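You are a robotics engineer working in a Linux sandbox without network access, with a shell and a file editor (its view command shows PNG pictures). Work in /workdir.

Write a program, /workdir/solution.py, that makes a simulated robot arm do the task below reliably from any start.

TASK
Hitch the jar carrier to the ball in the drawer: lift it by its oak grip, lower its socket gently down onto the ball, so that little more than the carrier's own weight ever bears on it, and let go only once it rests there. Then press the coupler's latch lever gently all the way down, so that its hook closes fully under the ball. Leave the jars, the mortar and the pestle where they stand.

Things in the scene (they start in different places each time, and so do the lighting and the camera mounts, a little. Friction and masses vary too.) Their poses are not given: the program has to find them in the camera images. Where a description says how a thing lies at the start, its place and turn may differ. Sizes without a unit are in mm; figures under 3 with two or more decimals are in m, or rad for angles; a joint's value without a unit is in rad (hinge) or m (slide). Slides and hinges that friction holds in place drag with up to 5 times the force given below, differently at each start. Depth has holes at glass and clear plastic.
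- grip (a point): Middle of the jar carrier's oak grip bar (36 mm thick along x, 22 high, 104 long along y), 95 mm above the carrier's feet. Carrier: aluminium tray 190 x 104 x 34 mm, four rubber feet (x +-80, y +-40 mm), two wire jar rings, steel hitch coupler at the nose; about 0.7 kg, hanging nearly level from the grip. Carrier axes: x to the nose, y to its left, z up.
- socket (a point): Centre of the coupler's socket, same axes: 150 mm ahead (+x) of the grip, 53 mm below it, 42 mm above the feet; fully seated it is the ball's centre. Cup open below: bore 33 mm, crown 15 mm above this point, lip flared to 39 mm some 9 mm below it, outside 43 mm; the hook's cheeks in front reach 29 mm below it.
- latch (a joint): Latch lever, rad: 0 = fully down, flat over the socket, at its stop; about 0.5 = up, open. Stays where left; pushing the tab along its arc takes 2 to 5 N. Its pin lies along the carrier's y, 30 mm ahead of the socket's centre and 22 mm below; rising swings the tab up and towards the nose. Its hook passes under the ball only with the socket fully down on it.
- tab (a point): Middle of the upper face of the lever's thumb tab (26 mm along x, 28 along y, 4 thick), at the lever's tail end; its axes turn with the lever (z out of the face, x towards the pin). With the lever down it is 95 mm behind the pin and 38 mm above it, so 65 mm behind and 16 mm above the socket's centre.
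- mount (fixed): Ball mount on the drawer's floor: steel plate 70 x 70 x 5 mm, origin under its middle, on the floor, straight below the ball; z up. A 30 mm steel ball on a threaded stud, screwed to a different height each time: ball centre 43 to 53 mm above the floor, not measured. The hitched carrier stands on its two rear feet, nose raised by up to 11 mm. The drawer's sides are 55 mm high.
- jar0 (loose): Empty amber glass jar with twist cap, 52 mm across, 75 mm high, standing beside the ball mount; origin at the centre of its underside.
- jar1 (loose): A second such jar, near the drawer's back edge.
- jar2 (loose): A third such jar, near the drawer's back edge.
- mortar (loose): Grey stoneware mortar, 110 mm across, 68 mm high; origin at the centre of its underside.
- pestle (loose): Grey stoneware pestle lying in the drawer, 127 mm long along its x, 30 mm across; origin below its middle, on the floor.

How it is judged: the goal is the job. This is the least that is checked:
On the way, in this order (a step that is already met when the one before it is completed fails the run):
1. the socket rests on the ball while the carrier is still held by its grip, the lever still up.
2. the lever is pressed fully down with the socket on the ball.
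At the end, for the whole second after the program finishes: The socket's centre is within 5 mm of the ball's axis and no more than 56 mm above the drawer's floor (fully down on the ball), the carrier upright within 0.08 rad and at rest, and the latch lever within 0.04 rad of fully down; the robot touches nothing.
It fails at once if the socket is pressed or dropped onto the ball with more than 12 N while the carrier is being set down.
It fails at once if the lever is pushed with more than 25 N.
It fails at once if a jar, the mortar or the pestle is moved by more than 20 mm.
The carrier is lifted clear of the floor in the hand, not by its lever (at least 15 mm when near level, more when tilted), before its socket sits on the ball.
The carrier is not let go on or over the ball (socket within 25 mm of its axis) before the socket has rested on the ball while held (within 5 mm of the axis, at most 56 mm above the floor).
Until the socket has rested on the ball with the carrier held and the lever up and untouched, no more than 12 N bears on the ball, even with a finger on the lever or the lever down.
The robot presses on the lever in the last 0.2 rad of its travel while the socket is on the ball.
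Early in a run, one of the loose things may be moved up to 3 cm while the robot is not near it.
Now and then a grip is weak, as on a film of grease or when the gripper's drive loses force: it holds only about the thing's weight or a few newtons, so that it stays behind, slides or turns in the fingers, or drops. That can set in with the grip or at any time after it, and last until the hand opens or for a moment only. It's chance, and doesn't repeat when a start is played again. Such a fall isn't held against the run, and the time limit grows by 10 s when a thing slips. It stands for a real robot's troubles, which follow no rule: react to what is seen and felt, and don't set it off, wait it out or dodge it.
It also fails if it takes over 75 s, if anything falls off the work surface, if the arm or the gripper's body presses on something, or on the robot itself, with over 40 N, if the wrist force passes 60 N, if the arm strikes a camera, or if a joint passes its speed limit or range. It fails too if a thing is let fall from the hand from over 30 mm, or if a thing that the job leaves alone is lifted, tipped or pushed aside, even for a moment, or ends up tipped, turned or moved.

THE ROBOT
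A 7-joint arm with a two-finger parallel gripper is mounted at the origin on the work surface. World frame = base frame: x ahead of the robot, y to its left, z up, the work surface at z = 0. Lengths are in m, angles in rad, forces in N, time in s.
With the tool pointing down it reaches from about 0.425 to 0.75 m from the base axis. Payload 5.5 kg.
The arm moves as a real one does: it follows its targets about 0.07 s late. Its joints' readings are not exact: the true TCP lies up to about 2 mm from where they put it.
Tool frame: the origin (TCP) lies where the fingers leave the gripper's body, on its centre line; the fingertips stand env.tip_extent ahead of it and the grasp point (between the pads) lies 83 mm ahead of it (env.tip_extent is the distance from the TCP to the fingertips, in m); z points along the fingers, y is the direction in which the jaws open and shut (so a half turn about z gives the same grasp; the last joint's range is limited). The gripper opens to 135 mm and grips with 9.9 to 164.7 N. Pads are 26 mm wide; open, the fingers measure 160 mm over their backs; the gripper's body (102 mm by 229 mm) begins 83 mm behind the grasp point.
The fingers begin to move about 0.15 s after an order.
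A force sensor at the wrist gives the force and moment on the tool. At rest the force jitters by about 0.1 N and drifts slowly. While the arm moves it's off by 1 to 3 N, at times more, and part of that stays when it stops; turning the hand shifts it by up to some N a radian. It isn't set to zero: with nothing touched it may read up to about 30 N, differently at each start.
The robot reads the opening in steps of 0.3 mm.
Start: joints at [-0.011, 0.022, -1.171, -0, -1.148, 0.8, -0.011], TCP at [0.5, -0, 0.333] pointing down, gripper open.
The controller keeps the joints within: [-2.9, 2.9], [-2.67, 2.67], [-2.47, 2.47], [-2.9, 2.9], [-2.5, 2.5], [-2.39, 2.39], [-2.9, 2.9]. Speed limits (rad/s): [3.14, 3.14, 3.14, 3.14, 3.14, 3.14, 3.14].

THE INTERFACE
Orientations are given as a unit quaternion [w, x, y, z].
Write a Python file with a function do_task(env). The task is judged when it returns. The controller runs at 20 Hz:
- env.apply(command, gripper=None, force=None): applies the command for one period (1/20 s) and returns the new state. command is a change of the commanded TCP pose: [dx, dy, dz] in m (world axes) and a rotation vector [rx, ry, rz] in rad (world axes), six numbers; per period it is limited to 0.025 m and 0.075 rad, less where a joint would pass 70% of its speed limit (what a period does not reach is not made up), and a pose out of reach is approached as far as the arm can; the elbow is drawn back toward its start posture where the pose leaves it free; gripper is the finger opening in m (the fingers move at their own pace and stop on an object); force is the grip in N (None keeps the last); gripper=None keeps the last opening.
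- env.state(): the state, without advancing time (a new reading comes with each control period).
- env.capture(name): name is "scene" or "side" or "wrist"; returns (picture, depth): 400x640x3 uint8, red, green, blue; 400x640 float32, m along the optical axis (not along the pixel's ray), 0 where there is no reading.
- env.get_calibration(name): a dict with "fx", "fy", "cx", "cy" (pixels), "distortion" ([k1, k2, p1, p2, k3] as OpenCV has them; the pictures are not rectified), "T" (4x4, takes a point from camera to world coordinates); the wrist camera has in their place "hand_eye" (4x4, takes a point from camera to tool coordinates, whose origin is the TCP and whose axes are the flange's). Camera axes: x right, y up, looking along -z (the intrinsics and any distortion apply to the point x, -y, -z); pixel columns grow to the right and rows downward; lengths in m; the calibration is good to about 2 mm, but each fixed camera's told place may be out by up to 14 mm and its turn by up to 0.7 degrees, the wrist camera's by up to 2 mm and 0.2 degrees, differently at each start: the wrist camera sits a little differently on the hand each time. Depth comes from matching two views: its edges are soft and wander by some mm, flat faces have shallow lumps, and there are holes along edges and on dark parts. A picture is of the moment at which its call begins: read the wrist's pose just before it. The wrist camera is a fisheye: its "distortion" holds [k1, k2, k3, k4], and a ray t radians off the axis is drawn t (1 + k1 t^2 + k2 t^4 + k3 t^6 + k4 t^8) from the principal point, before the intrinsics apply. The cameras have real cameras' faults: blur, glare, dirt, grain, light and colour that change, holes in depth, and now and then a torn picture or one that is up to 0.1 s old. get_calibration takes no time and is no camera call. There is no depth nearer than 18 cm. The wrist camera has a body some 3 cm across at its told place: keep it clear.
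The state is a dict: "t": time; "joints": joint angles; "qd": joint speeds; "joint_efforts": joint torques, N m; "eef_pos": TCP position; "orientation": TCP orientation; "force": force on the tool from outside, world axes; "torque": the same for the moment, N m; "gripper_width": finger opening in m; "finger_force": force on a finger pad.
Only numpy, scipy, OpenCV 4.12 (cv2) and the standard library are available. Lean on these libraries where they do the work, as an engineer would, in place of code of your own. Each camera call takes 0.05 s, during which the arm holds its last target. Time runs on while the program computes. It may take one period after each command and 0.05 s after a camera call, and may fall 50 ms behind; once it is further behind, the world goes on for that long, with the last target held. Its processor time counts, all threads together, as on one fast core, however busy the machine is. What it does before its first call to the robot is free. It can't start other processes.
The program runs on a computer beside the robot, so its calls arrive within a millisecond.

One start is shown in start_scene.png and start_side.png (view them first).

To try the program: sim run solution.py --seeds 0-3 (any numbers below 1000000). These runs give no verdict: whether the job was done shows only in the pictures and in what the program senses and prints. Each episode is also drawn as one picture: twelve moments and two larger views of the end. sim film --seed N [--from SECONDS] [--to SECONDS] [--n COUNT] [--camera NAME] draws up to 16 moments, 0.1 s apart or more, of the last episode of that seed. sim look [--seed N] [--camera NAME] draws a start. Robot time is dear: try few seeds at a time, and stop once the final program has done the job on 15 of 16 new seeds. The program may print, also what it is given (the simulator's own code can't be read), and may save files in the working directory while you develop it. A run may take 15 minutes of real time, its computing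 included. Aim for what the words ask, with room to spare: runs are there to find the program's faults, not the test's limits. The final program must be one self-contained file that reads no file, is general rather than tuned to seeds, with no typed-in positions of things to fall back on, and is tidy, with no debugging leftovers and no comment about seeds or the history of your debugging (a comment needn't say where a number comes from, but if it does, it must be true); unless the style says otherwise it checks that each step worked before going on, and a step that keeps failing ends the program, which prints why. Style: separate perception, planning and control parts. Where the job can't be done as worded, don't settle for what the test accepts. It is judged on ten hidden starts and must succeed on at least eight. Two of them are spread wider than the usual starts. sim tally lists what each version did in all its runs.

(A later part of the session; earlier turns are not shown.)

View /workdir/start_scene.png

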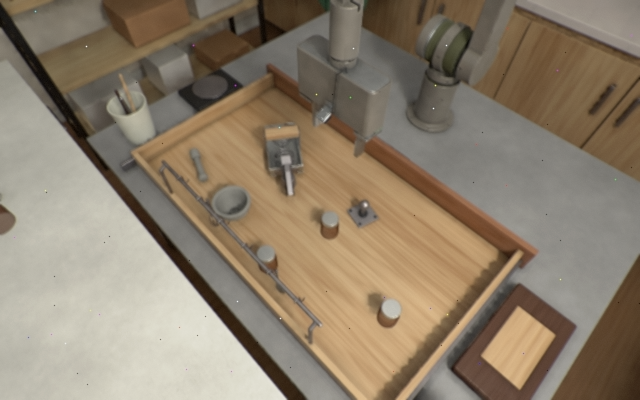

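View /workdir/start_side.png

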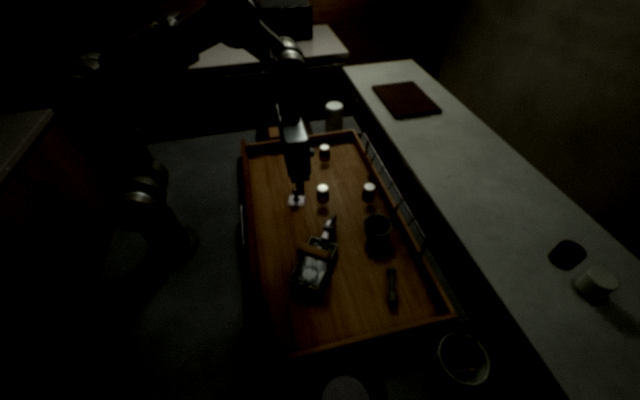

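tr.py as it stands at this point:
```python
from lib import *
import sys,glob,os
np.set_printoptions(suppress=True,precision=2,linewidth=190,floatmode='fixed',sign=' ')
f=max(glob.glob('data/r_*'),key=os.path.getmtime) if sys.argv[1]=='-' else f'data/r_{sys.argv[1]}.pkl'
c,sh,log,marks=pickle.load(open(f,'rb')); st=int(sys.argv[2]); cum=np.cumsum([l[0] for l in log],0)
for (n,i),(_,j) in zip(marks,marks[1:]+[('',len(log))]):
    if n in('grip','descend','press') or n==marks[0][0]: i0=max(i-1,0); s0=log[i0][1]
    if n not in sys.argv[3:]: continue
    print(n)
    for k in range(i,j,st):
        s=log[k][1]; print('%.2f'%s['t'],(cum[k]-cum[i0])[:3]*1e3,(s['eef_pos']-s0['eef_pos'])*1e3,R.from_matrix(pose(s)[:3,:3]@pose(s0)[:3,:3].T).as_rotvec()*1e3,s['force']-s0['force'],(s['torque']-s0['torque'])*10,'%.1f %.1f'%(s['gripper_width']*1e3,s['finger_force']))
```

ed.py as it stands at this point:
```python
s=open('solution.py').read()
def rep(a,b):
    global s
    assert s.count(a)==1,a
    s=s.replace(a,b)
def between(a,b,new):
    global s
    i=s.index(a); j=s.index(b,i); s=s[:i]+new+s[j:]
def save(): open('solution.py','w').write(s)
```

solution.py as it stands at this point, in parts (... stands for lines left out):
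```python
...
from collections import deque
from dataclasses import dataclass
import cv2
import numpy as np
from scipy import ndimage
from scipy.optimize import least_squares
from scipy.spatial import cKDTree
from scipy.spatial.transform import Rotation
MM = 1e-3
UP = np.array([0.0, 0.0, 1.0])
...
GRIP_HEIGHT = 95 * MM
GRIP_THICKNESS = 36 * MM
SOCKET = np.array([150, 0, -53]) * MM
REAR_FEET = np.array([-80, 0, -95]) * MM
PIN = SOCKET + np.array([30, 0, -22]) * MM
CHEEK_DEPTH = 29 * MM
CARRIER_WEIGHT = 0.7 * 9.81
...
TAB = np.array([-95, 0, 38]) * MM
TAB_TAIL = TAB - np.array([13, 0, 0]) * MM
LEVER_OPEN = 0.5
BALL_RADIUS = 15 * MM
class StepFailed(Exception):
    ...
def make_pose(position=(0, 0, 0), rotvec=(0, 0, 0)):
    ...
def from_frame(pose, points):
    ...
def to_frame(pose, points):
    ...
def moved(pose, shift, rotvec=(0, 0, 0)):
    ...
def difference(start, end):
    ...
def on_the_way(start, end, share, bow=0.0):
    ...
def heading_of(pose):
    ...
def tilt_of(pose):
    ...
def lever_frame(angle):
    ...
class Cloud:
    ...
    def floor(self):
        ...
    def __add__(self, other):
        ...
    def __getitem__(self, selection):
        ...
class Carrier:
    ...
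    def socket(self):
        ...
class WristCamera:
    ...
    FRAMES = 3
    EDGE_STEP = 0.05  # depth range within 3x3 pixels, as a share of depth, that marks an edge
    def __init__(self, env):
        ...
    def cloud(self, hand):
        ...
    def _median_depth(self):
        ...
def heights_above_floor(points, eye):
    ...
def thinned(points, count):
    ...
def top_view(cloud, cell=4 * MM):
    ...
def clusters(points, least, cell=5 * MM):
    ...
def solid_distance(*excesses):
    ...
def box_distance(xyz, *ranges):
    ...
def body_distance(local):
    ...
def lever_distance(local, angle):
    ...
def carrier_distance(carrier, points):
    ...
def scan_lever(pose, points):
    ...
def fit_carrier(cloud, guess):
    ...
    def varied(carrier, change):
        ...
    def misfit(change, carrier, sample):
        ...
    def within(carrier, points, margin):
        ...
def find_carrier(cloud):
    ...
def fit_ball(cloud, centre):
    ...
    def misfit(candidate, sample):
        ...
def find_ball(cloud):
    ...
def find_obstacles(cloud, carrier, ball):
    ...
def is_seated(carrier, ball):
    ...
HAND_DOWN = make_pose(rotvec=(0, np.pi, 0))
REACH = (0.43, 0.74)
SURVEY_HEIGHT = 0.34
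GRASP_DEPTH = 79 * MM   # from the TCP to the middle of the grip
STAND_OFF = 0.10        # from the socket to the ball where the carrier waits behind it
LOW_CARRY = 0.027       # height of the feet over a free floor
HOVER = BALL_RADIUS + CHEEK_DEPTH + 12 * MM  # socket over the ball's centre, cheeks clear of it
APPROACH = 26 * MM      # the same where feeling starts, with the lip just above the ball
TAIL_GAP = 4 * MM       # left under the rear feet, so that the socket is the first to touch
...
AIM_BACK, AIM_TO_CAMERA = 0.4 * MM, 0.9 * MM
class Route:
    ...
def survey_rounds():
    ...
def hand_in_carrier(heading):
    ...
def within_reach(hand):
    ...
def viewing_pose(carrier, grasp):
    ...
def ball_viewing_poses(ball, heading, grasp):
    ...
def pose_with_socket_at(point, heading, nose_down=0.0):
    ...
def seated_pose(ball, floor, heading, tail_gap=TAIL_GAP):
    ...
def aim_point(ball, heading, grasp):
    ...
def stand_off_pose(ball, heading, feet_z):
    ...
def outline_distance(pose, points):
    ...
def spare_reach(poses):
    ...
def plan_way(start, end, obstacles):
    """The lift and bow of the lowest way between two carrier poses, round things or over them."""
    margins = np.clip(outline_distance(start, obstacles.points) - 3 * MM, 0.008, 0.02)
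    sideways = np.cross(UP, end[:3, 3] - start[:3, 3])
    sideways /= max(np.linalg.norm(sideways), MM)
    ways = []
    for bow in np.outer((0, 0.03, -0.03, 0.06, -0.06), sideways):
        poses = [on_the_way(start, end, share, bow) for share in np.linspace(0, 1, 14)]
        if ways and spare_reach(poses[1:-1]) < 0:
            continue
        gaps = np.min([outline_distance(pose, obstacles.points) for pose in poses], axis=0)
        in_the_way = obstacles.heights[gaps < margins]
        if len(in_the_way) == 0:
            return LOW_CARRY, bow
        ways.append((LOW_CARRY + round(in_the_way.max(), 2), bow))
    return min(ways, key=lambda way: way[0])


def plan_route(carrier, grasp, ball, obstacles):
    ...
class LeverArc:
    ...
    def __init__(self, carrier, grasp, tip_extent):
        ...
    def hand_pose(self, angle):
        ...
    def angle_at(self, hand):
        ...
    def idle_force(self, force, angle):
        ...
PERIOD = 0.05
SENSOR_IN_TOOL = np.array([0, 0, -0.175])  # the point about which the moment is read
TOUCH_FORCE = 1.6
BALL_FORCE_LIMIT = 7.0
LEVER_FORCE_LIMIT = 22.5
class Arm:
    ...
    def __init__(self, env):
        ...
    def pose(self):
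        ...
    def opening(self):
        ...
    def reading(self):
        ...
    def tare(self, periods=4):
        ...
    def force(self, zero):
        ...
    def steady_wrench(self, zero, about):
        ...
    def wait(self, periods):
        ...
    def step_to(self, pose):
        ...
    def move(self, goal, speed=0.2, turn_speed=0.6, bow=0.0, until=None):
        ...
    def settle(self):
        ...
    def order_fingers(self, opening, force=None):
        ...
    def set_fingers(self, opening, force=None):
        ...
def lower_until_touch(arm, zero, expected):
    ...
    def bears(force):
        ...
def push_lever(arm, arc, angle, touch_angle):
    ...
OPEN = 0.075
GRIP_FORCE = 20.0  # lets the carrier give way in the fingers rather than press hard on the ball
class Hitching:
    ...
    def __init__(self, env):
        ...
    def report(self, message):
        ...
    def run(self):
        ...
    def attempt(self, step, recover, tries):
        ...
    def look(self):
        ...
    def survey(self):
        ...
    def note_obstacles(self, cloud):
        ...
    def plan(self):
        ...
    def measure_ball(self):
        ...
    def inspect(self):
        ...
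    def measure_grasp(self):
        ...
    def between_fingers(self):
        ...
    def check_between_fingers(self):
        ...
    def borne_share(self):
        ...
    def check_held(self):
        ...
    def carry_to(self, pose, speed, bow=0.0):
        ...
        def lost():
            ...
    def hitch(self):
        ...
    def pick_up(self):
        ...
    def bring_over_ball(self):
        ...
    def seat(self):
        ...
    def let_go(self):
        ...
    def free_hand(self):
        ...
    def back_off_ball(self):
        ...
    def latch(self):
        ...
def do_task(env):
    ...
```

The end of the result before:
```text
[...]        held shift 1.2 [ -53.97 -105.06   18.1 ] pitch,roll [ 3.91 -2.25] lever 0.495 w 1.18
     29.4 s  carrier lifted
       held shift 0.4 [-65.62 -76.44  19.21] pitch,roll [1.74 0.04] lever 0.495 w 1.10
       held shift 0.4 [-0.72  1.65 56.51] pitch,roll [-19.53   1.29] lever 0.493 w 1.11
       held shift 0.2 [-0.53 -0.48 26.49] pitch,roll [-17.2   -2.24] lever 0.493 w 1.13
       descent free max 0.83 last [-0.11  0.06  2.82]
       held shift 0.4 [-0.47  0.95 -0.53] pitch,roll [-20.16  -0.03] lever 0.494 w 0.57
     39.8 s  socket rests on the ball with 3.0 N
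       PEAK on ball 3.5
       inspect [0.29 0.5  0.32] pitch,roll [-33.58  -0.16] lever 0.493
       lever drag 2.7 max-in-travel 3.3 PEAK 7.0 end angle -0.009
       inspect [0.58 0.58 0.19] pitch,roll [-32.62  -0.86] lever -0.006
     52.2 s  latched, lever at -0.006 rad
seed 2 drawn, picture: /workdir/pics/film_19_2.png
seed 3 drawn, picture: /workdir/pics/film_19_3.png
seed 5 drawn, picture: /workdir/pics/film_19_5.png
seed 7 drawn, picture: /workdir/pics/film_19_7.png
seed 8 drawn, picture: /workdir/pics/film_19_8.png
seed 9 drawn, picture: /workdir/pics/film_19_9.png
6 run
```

```bash
cd /workdir; python3 tr.py 54248 2 grip | awk '/^grip/{n=0} n++<22' | cut -c1-160; sim film --seed 9 --from 17.5 --to 21 --n 8 --camera wrist; sim film --seed 3 --from 8 --to 18 --n 8 --camera scene
```

```text
grip
10.04 [ 0.00  0.00  0.00] [ 0.00 -0.00 -0.02] [ 0.00  0.01 -0.00] [-0.10  0.13 -0.07] [-0.09 -0.07 -0.01] 75.0 0.0
10.14 [ 0.00  0.00  0.00] [ 0.08  0.29 -0.05] [ 0.00  0.01  0.54] [-0.17  0.19 -0.04] [ 0.05 -0.05 -0.05] 75.0 0.0
10.24 [ 0.00  0.00  0.00] [ 0.14  0.49 -0.07] [ 0.00 -0.00  0.91] [ 0.03  0.05 -0.03] [-0.04  0.02 -0.10] 62.4 0.0
10.34 [ 0.00  0.00  0.00] [ 0.17  0.55 -0.08] [-0.01 -0.02  1.02] [-0.15  0.10  0.04] [-0.14  0.10 -0.08] 43.3 0.0
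10.44 [ 0.00  0.00  0.00] [ 0.17  0.56 -0.10] [-0.01 -0.01  1.06] [-0.09 -0.63 -2.69] [-0.97 -0.34  0.27] 36.0 20.0
10.54 [ 0.00  0.00  0.00] [ 0.17  0.56 -0.10] [-0.01 -0.01  1.05] [-0.06 -0.64 -1.97] [-0.48 -0.49  0.32] 36.0 20.0
10.64 [ 0.00  0.00  0.63] [ 0.17  0.56 -0.10] [-0.01 -0.01  1.05] [-0.02 -0.64 -1.94] [-0.31 -0.43  0.45] 36.0 20.0
10.74 [ 0.00  0.00  3.91] [ 0.17  0.56 -0.10] [-0.01 -0.01  1.05] [-0.09 -0.58 -1.95] [-0.37 -0.41  0.24] 36.0 20.0
10.84 [ 0.00  0.00  9.93] [ 1.49  0.25  1.80] [-0.76 -3.22  1.04] [ 1.70 -0.18 -8.88] [-0.45 -3.34 -0.04] 36.0 20.0
10.94 [  0.00   0.00  17.07] [ 1.34  0.29  8.24] [-0.22 -0.96  0.99] [ 0.55 -0.03 -8.12] [ 0.06 -0.22 -0.07] 36.0 20.0
11.04 [  0.00   0.00  23.09] [  0.32   0.53  14.96] [ 0.88  3.60  0.94] [-0.25  0.47 -8.06] [ 0.22  0.53 -0.05] 36.0 20.0
11.14 [  0.00   0.00  26.37] [  0.30   0.54  20.61] [ 0.97  3.95  0.90] [-0.52  0.20 -7.20] [ 0.01 -0.17 -0.05] 36.0 20.0
11.24 [  0.00   0.00  27.00] [  0.53   0.48  24.61] [ 0.45  1.82  0.88] [ 0.38 -0.10 -3.54] [-0.22 -0.06 -0.08] 36.0 20.0
11.34 [  0.00   0.00  27.00] [  0.77   0.42  26.36] [-0.04 -0.20  1.49] [-0.06  0.26 -0.14] [-0.16 -0.02  0.07] 18.8 0.0
11.44 [  0.00   0.00  27.00] [  0.72   0.43  27.05] [-0.21 -0.92  1.58] [ 0.06  0.18  0.00] [ 0.03  0.11 -0.01] 2.2 0.0
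11.54 [  0.00   0.00  27.00] [  0.58   0.47  27.27] [-0.20 -0.89  1.58] [ 0.09  0.05 -0.15] [ 0.03  0.04 -0.08] 0.6 0.0
11.64 [  0.00   0.00  27.00] [  0.50   0.49  27.36] [-0.19 -0.85  1.58] [-0.07  0.11 -0.33] [-0.08  0.06 -0.04] 0.6 0.0
12.00 [  0.00   0.00  27.00] [  0.39   0.51  27.41] [-0.14 -0.65  1.58] [ 0.01 -0.06 -0.37] [-0.06  0.09 -0.08] 0.6 0.0
12.10 [  0.00   0.00  27.00] [  0.37   0.52  27.40] [-0.12 -0.59  1.58] [ 0.02 -0.05 -0.30] [-0.00  0.08 -0.04] 0.6 0.0
grip
19.02 [ 0.00  0.00  0.00] [ 0.01 -0.00 -0.00] [-0.00 -0.01  0.00] [ 0.04  0.04  0.01] [-0.04 -0.08  0.04] 75.0 0.0
19.12 [ 0.00  0.00  0.00] [ 0.02 -0.00 -0.00] [-0.01 -0.03  0.00] [ 0.09 -0.08 -0.07] [-0.14 -0.00 -0.06] 75.0 0.0
19.23 [ 0.00  0.00  0.00] [ 0.03 -0.01  0.01] [-0.02 -0.07  0.00] [ 0.04 -0.15 -0.07] [-0.13 -0.09 -0.04] 62.4 0.0
19.32 [ 0.00  0.00  0.00] [ 0.04 -0.01  0.01] [-0.02 -0.09  0.00] [ 0.27 -0.10 -0.11] [-0.07  0.10  0.00] 43.3 0.0
19.43 [ 0.00  0.00  0.00] [ 0.06  0.01  0.01] [ 0.01 -0.13 -0.01] [ 0.51  1.25 -0.65] [ 4.32 -1.02 -0.44] 36.0 20.0
19.52 [ 0.00  0.00  0.00] [ 0.05  0.01  0.01] [ 0.00 -0.12 -0.01] [ 0.42  1.06 -0.50] [ 3.69 -0.92 -0.39] 36.0 20.0
19.62 [ 0.00  0.00  0.63] [ 0.06  0.00  0.01] [-0.00 -0.13  0.09] [ 0.47  1.00 -0.49] [ 3.11 -0.80  1.64] 36.0 20.0
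19.73 [ 0.00  0.00  3.91] [ 0.06  0.01  0.01] [-0.00 -0.13  0.09] [ 0.44  0.95 -0.49] [ 3.08 -0.82  1.55] 36.0 20.0
19.82 [ 0.00  0.00  9.93] [ 0.84 -0.20  1.54] [-0.43 -1.82  0.07] [ 0.09 -0.28 -2.60] [-0.29  0.27  1.73] 36.0 20.0
19.93 [  0.00   0.00  17.07] [ 1.45 -0.36  8.01] [-0.28 -1.11  0.00] [ 0.05 -1.45 -1.91] [-1.83 -0.28  1.34] 36.0 20.0
20.02 [  0.00   0.00  23.09] [ 0.70 -0.15 14.83] [ 0.65  2.55 -0.08] [ 0.55  0.53 -2.20] [ 1.90 -0.80  0.72] 36.0 20.0
20.12 [  0.00   0.00  26.37] [ 0.33 -0.05 20.62] [ 0.89  3.51 -0.15] [ 0.52  1.57 -2.05] [ 3.63 -0.95  0.29] 35.7 20.0
20.23 [  0.00   0.00  27.00] [ 0.89 -0.20 25.34] [ 0.06  0.17 -0.18] [-0.11  0.01  1.83] [ 0.40 -0.17  0.01] 18.8 0.0
20.32 [  0.00   0.00  27.00] [ 0.84 -0.19 25.96] [-0.02 -0.20 -0.19] [ 0.34  0.25 -0.27] [ 0.21 -0.61 -0.12] 2.2 0.0
20.43 [  0.00   0.00  27.00] [ 0.28 -0.06 26.27] [ 0.17  0.63 -0.21] [-0.29  0.13 -0.17] [ 0.09  0.02 -0.14] 0.6 0.0
grip
27.62 [ 0.00  0.00  0.00] [-0.00  0.00 -0.00] [ 0.00  0.00  0.01] [-0.02  0.07  0.07] [ 0.08  0.06 -0.03] 75.0 0.0
27.72 [ 0.00  0.00  0.00] [-0.00  0.00 -0.00] [ 0.00  0.00  0.01] [ 0.06  0.08 -0.05] [-0.00  0.07 -0.11] 75.0 0.0
27.82 [ 0.00  0.00  0.00] [-0.01 -0.03  0.00] [ 0.02 -0.01 -0.06] [ 0.14  0.80  0.02] [ 0.81 -0.05 -0.03] 62.4 0.0
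27.92 [ 0.00  0.00  0.00] [-0.08 -0.36 -0.00] [ 0.00  0.00 -0.65] [-0.10 -0.07 -0.03] [-0.07  0.06 -0.06] 43.3 0.0
28.02 [ 0.00  0.00  0.00] [-0.11 -0.48 -0.01] [ 0.02 -0.02 -0.90] [ 1.00  0.99 -3.53] [ 2.75 -3.09 -0.32] 36.0 20.0
28.12 [ 0.00  0.00  0.00] [-0.11 -0.48 -0.02] [ 0.03 -0.02 -0.89] [ 0.93  0.88 -2.90] [ 2.51 -2.76 -0.30] 36.0 20.0
28.22 [ 0.00  0.00  0.63] [-0.11 -0.48 -0.02] [ 0.03 -0.01 -0.90] [ 0.99  0.84 -2.90] [ 2.42 -2.79 -0.23] 36.0 20.0
28.32 [ 0.00  0.00  3.91] [-0.11 -0.48 -0.02] [ 0.03 -0.01 -0.90] [ 0.93  0.78 -2.85] [ 2.48 -2.87 -0.32] 36.0 20.0
28.42 [ 0.00  0.00  9.93] [ 0.39 -0.61  1.22] [-0.20 -0.94 -0.89] [ 0.76  0.19 -9.06] [ 0.49 -1.59  0.13] 36.0 20.0
28.52 [  0.00   0.00  17.07] [ 1.10 -0.78  7.65] [-0.09 -0.45 -0.95] [ 0.92 -0.44 -7.97] [ 0.24 -0.97  0.08] 36.0 20.0
28.62 [  0.00   0.00  23.09] [ 0.55 -0.65 14.64] [ 0.68  2.73 -1.02] [ 0.15  0.22 -7.93] [ 0.39  0.30 -0.01] 36.0 20.0
28.72 [  0.00   0.00  26.37] [ 0.15 -0.55 20.82] [ 0.83  3.34 -1.07] [ 0.13  0.07 -7.57] [ 0.26  0.17 -0.09] 36.0 20.0
28.82 [  0.00   0.00  27.00] [ 0.35 -0.60 24.71] [ 0.34  1.31 -1.09] [ 0.26 -0.29 -6.97] [ 0.09 -0.39  0.10] 36.0 20.0
28.92 [  0.00   0.00  27.00] [ 0.20 -0.57 25.88] [ 0.19  0.66 -1.10] [ 0.10 -0.16 -8.08] [ 0.27  0.04 -0.02] 36.0 20.0
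29.02 [  0.00   0.00  27.00] [ 0.01 -0.52 26.32] [ 0.16  0.55 -1.10] [-0.00  0.00 -7.99] [ 0.26  0.11 -0.08] 36.0 20.0
29.12 [  0.00   0.00  27.00] [-0.02 -0.51 26.66] [ 0.08  0.21 -1.10] [ 0.30 -0.11 -8.19] [ 0.25  0.05  0.06] 36.0 20.0
29.22 [  0.00   0.00  27.00] [-0.04 -0.51 26.88] [ 0.03  0.01 -1.11] [ 0.33  0.01 -8.17] [ 0.27 -0.02 -0.02] 36.0 20.0
29.53 [-0.79  0.67 27.01] [-0.13 -0.49 27.31] [-0.05 -0.34 -1.11] [ 0.34 -0.01 -8.75] [ 0.33 -0.02 -0.01] 36.0 20.0
29.63 [-5.22  4.42 27.05] [-1.19  0.02 30.15] [ -0.70  -3.05 -13.64] [ 2.98 -2.11 -6.22] [-3.02 -5.39  0.33] 36.0 20.0
29.73 [-14.33  12.15  27.13] [-8.75  5.09 31.38] [  0.37   1.31 -54.55] [-0.41 -0.73 -6.45] [-1.33 -0.82  0.33] 36.0 20.0
29.83 [-27.09  22.97  27.24] [-19.39  13.76  31.44] [   0.48    1.75 -122.38] [ 0.64 -1.58 -7.06] [-0.86 -1.59  0.14] 36.0 20.0
picture: /workdir/pics/part_0_9.png
picture: /workdir/pics/part_1_3.png
```

View /workdir/pics/part_1_3.png

View /workdir/pics/film_19_9.png

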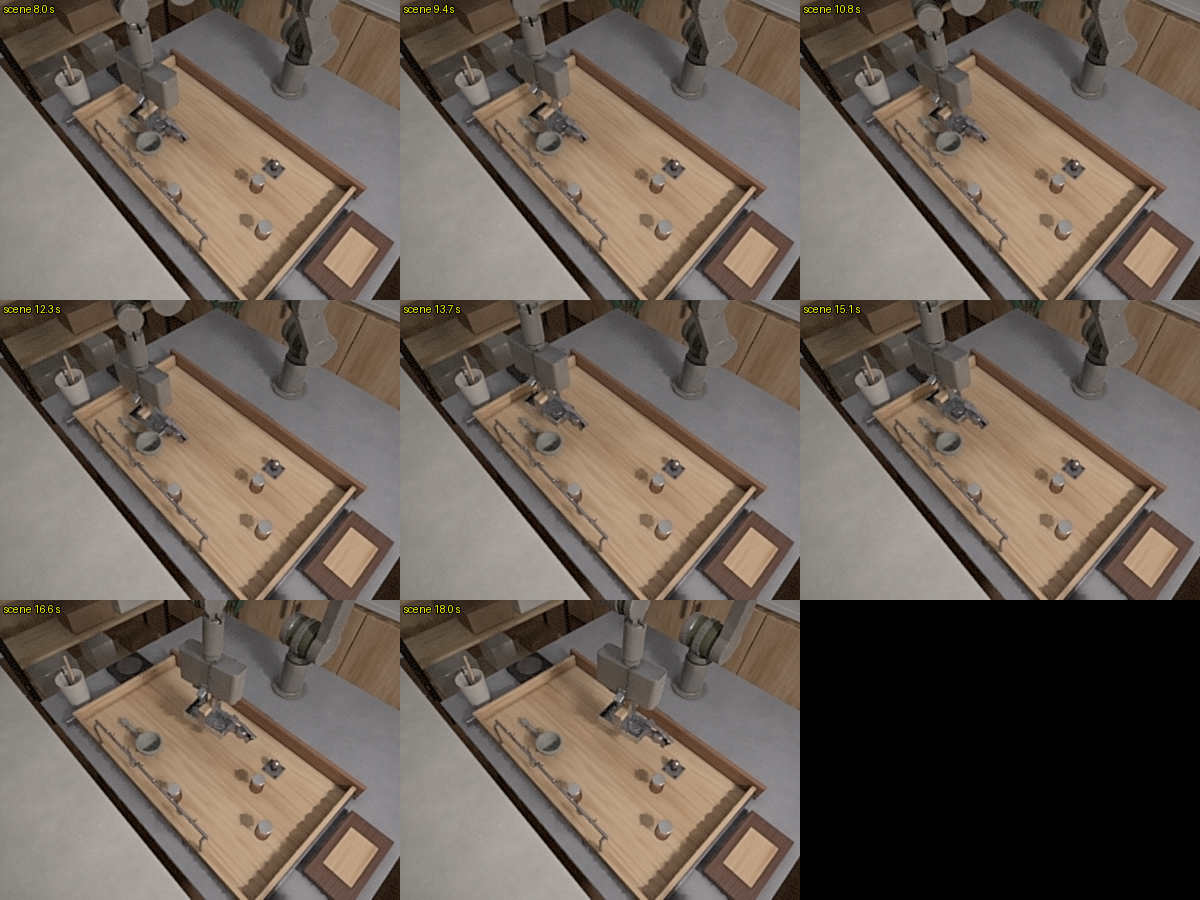

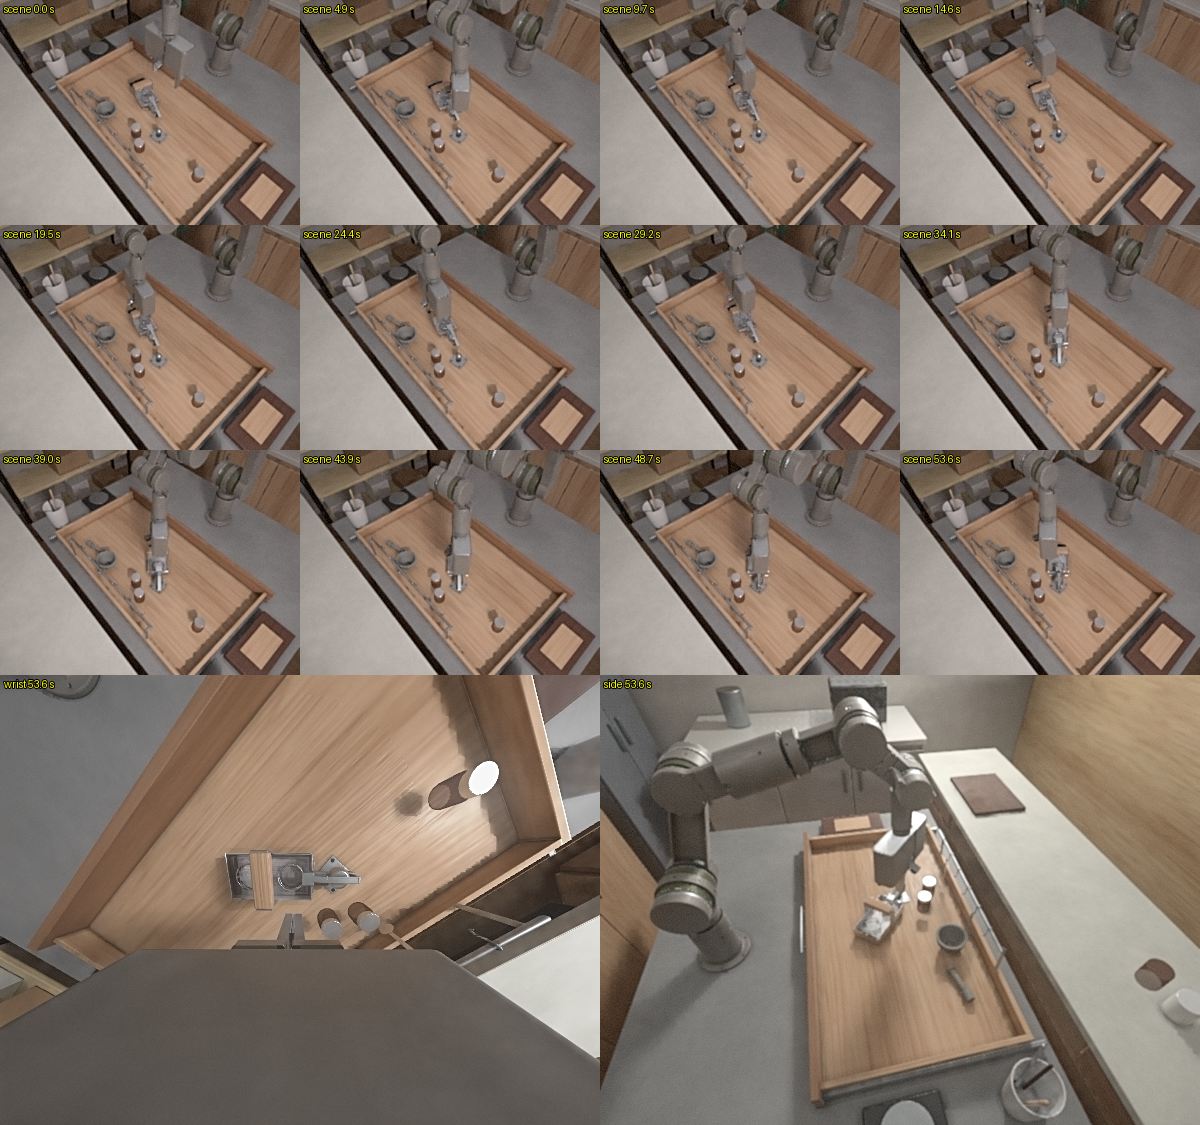

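```bash
cd /workdir; python3 - <<'E'
from ed import *
rep('(0, 0.03, -0.03, 0.06, -0.06)','(0, 0.03, -0.03, 0.06, -0.06, 0.1, -0.1)')
save()
E
cat > inj.py <<'E'

def _inject():
    st={'n':None}; s0=Arm.step_to; i0=Hitching.__init__
    def init(s,env):
        i0(s,env); st['job']=s
        key=int(abs(env.state()['force'][0]*1e4))
        st['when']={23446:(.003,.06),29333:(.035,.06),2403:(.003,.016),4111:(.016,.06)}[key]
        a0=env.apply
        def apply(c,gripper=None,force=None):
            j=st['job']
            if st['n'] is None and j.grasp is not None and j.between_fingers():
                e=from_frame(j.arm.target@np.linalg.inv(j.grasp),SOCKET)-j.ball
                if np.linalg.norm(e[:2])<st['when'][0]+(.02 if st['when'][0]>.01 else 0) and e[2]<st['when'][1]:
                    st['n']=0; print('INJECT',e*1e3,env.state()['t']); gripper=.045
            elif st['n'] is not None:
                st['n']+=1
                if st['n']==5 and gripper is None: gripper=0.
            return a0(c,gripper=gripper,force=force)
        env.apply=apply
    Hitching.__init__=init
_inject()
E
rm data/r_*; cat solution.py hooks.py inj.py wrap.py > dev.py; sim run dev.py --seeds 2,5,7,8
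```

```text
seed 2: ran (51.19 s, 1.69 s of it while the program computed)
  peaks (forces smoothed over 0.04 s; joint_speed as a share of its limit): {'wrist_N': 13.89, 'joint_speed': 0.42}
  printed:
    key 4111
       route: from 96 to 91 lift 0.027 room 0.030 [ 0.6  -0.13] [0.48 0.2 ] bow [-0. -0.  0.]
      6.1 s  ball found, 49 mm above the floor
       inspect [ 117.93 -167.69   -6.91] pitch,roll [ 2.52 -0.53] lever 0.508
       route: from 96 to 91 lift 0.027 room 0.031 [ 0.62 -0.12] [0.48 0.2 ] bow [-0.01 -0.03  0.  ]
       held shift 1.2 [ 117.91 -169.96   19.96] pitch,roll [ 4.34 -3.57] lever 0.507 w 1.00
     12.4 s  carrier lifted
       held shift 0.5 [  2.04 -99.73  20.91] pitch,roll [-0.05  0.08] lever 0.507 w 0.97
    INJECT [ -0.18 -32.14  56.  ] 15.575
     15.9 s  hitch failed: the carrier slipped from the hand
       inspect [-1.28  0.38 -0.  ] pitch,roll [-29.04  -1.92] lever 0.507
       route: from 89 to 89 lift 0.087 room 0.034 [0.48 0.05] [0.48 0.2 ] bow [ 0. -0.  0.]
       held shift 2.5 [-2.17 -1.34 86.91] pitch,roll [-24.5  -4.5] lever 0.508 w 1.07
     26.5 s  carrier lifted
       held shift 1.1 [ -1.9  -99.44  80.93] pitch,roll [-1.07  3.04] lever 0.506 w 1.06
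       held shift 1.0 [-0.68  0.12 56.49] pitch,roll [-12.1   -6.92] lever 0.506 w 1.05
       held shift 0.3 [-0.5  -0.   26.54] pitch,roll [-11.52  -1.67] lever 0.506 w 1.05
       descent free max 0.96 last [-0.27 -0.86  3.29]
       held shift 0.5 [-0.31 -0.56 -0.57] pitch,roll [-14.14  -1.77] lever 0.505 w 0.38
     36.5 s  socket rests on the ball with 3.7 N
       PEAK on ball 4.4
       inspect [1.03 1.02 0.45] pitch,roll [-28.33  -3.37] lever 0.506
       lever drag 9.5 max-in-travel 10.1 PEAK 13.9 end angle -0.011
       inspect [0.95 0.88 0.32] pitch,roll [-27.6   -2.46] lever -0.006
     49.8 s  latched, lever at -0.006 rad
seed 5: ran (49.33 s, 1.68 s of it while the program computed)
  peaks (forces smoothed over 0.04 s; joint_speed as a share of its limit): {'wrist_N': 11.7, 'joint_speed': 0.41}
  printed:
    key 23446
       route: from 78 to 78 lift 0.027 room 0.057 [ 0.44 -0.24] [0.52 0.15] bow [-0.  0.  0.]
      5.7 s  ball found, 43 mm above the floor
       inspect [ -77.3  -231.72   -1.62] pitch,roll [ 2.91 -2.01] lever 0.531
       route: from 78 to 78 lift 0.027 room 0.057 [ 0.41 -0.23] [0.52 0.15] bow [-0.  0.  0.]
       held shift 1.6 [ -78.34 -232.16   24.84] pitch,roll [ 4.25 -0.29] lever 0.532 w 0.97
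     11.9 s  carrier lifted
       held shift 0.3 [-21.36 -98.02  26.16] pitch,roll [ 1.11 -1.82] lever 0.532 w 0.97
    INJECT [-1.16 -1.1  56.  ] 14.975
       held shift 44.4 [-0.96 -1.02 12.43] pitch,roll [57.01  1.49] lever 0.377 w 0.08
     15.8 s  hitch failed: the fingers are 1 mm apart, not on the grip
       inspect [-1.1  -1.32 -0.15] pitch,roll [-3.5  -3.26] lever 0.534
       route: from 76 to 76 lift 0.087 room 0.059 [0.49 0.  ] [0.52 0.15] bow [ 0. -0.  0.]
       held shift 2.1 [-2.55 -1.3  87.19] pitch,roll [-1.66 -3.5 ] lever 0.533 w 0.96
     26.0 s  carrier lifted
       held shift 0.3 [-24.42 -96.38  86.48] pitch,roll [-0.58 -1.15] lever 0.532 w 0.98
       held shift 0.6 [-0.1  -0.46 56.11] pitch,roll [10.92 -2.14] lever 0.532 w 0.96
       held shift 0.3 [-0.72 -0.43 26.65] pitch,roll [11.16  0.19] lever 0.533 w 0.94
       descent free max 1.13 last [-0.61 -0.42  3.12]
       held shift 0.5 [-0.95 -0.16 -0.35] pitch,roll [ 9.03 -1.17] lever 0.533 w 0.33
     35.6 s  socket rests on the ball with 3.3 N
       PEAK on ball 4.0
       inspect [0.94 0.3  0.25] pitch,roll [-3.7  -3.95] lever 0.533
       lever drag 6.8 max-in-travel 7.3 PEAK 11.6 end angle 0.004
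       inspect [ 0.63 -0.35  0.27] pitch,roll [-4.29 -2.48] lever -0.008
     48.0 s  latched, lever at -0.008 rad
seed 7: ran (61.31 s, 1.56 s of it while the program computed)
  peaks (forces smoothed over 0.04 s; joint_speed as a share of its limit): {'wrist_N': 11.35, 'joint_speed': 0.39}
  printed:
    key 29333
       route: from 78 to 88 lift 0.027 room 0.038 [ 0.54 -0.29] [0.47 0.29] bow [-0. -0.  0.]
      6.0 s  ball found, 46 mm above the floor
       inspect [  81.03 -435.6    -4.34] pitch,roll [ 4.1  -3.63] lever 0.499
       route: from 78 to 88 lift 0.027 room 0.036 [ 0.52 -0.3 ] [0.47 0.29] bow [-0. -0.  0.]
     12.6 s  hitch failed: the fingers are 22 mm apart, not on the grip
       inspect [  79.72 -437.35   -4.36] pitch,roll [ 4.07 -2.31] lever 0.497
       route: from 78 to 88 lift 0.027 room 0.036 [ 0.52 -0.3 ] [0.47 0.29] bow [-0. -0.  0.]
       held shift 1.7 [  79.11 -439.09   22.45] pitch,roll [ 5.17 -4.29] lever 0.496 w 0.99
     21.6 s  carrier lifted
       held shift 0.5 [ -3.37 -99.76  23.53] pitch,roll [-0.19 -0.7 ] lever 0.496 w 0.99
    INJECT [ -2.47 -48.61  56.  ] 25.7667
     26.1 s  hitch failed: the carrier slipped from the hand
       inspect [ -3.13 -19.53  34.4 ] pitch,roll [-164.75   -5.61] lever 0.499
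       route: from 85 to 90 lift 0.087 room 0.034 [0.46 0.11] [0.47 0.29] bow [ 0.  0. -0.]
       held shift 2.4 [ -4.36 -20.21 121.11] pitch,roll [-162.48   -5.56] lever 0.497 w 1.02
     37.1 s  carrier lifted
       held shift 0.3 [  1.01 -99.6   83.37] pitch,roll [-1.26 -1.4 ] lever 0.497 w 1.25
       held shift 0.5 [ 0.05 -1.07 56.33] pitch,roll [ 0.64 -1.56] lever 0.498 w 1.25
       held shift 0.1 [-0.26 -1.13 26.39] pitch,roll [ 0.56 -2.3 ] lever 0.498 w 1.22
       descent free max 1.18 last [-0.34 -0.62  2.51]
       held shift 0.4 [-0.32 -0.25 -0.44] pitch,roll [-3.42 -1.92] lever 0.497 w 0.70
     47.1 s  socket rests on the ball with 2.8 N
       PEAK on ball 3.5
       inspect [0.61 0.2  0.02] pitch,roll [-13.99  -5.73] lever 0.498
       lever drag 4.2 max-in-travel 5.0 PEAK 7.6 end angle -0.005
       inspect [ 0.89  0.4  -0.07] pitch,roll [-13.52  -3.86] lever -0.007
     60.0 s  latched, lever at -0.007 rad
seed 8: ran (43.92 s, 1.17 s of it while the program computed)
  peaks (forces smoothed over 0.04 s; joint_speed as a share of its limit): {'wrist_N': 12.76, 'joint_speed': 0.37}
  printed:
    key 2403
       route: from 60 to 85 lift 0.027 room 0.065 [ 0.46 -0.29] [0.5 0.3] bow [-0.  0.  0.]
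      5.9 s  ball found, 52 mm above the floor
       inspect [  42.02 -459.16  -10.12] pitch,roll [ 2.17 -2.55] lever 0.499
       route: from 60 to 85 lift 0.027 room 0.064 [ 0.47 -0.29] [0.5 0.3] bow [-0.  0.  0.]
     12.4 s  hitch failed: the fingers are 21 mm apart, not on the grip
       inspect [  41.69 -460.97  -10.14] pitch,roll [ 2.51 -4.35] lever 0.498
       route: from 60 to 85 lift 0.027 room 0.064 [ 0.47 -0.29] [0.5 0.3] bow [-0.  0.  0.]
       held shift 1.9 [  40.28 -462.54   16.73] pitch,roll [ 3.27 -5.56] lever 0.498 w 1.02
     21.2 s  carrier lifted
       held shift 0.2 [ -8.01 -99.86  17.59] pitch,roll [ 0.38 -1.75] lever 0.497 w 1.02
       held shift 0.2 [-1.28  0.69 56.78] pitch,roll [-27.58  -0.62] lever 0.497 w 1.00
       held shift 0.4 [-0.26 -0.01 26.55] pitch,roll [-26.26  -0.57] lever 0.496 w 1.00
    INJECT [-0.62 -0.18 15.57] 28.8417
       descent free max 0.89 last [-0.15 -0.28  6.57]
       held shift 19.0 [-1.56  1.12 -0.39] pitch,roll [-39.76  -6.66] lever 0.497 w 0.10
     29.8 s  socket rests on the ball with 6.6 N
       PEAK on ball 7.9
       inspect [0.43 0.45 0.02] pitch,roll [-40.52  -3.83] lever 0.499
       lever drag 9.0 max-in-travel 9.8 PEAK 12.6 end angle -0.005
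       inspect [ 0.28 -1.92 -0.18] pitch,roll [-39.22  -4.33] lever -0.008
     42.6 s  latched, lever at -0.008 rad
seed 2 drawn, picture: /workdir/pics/film_23_2.png
seed 5 drawn, picture: /workdir/pics/film_23_5.png
seed 7 drawn, picture: /workdir/pics/film_23_7.png
seed 8 drawn, picture: /workdir/pics/film_23_8.png
4 run
```

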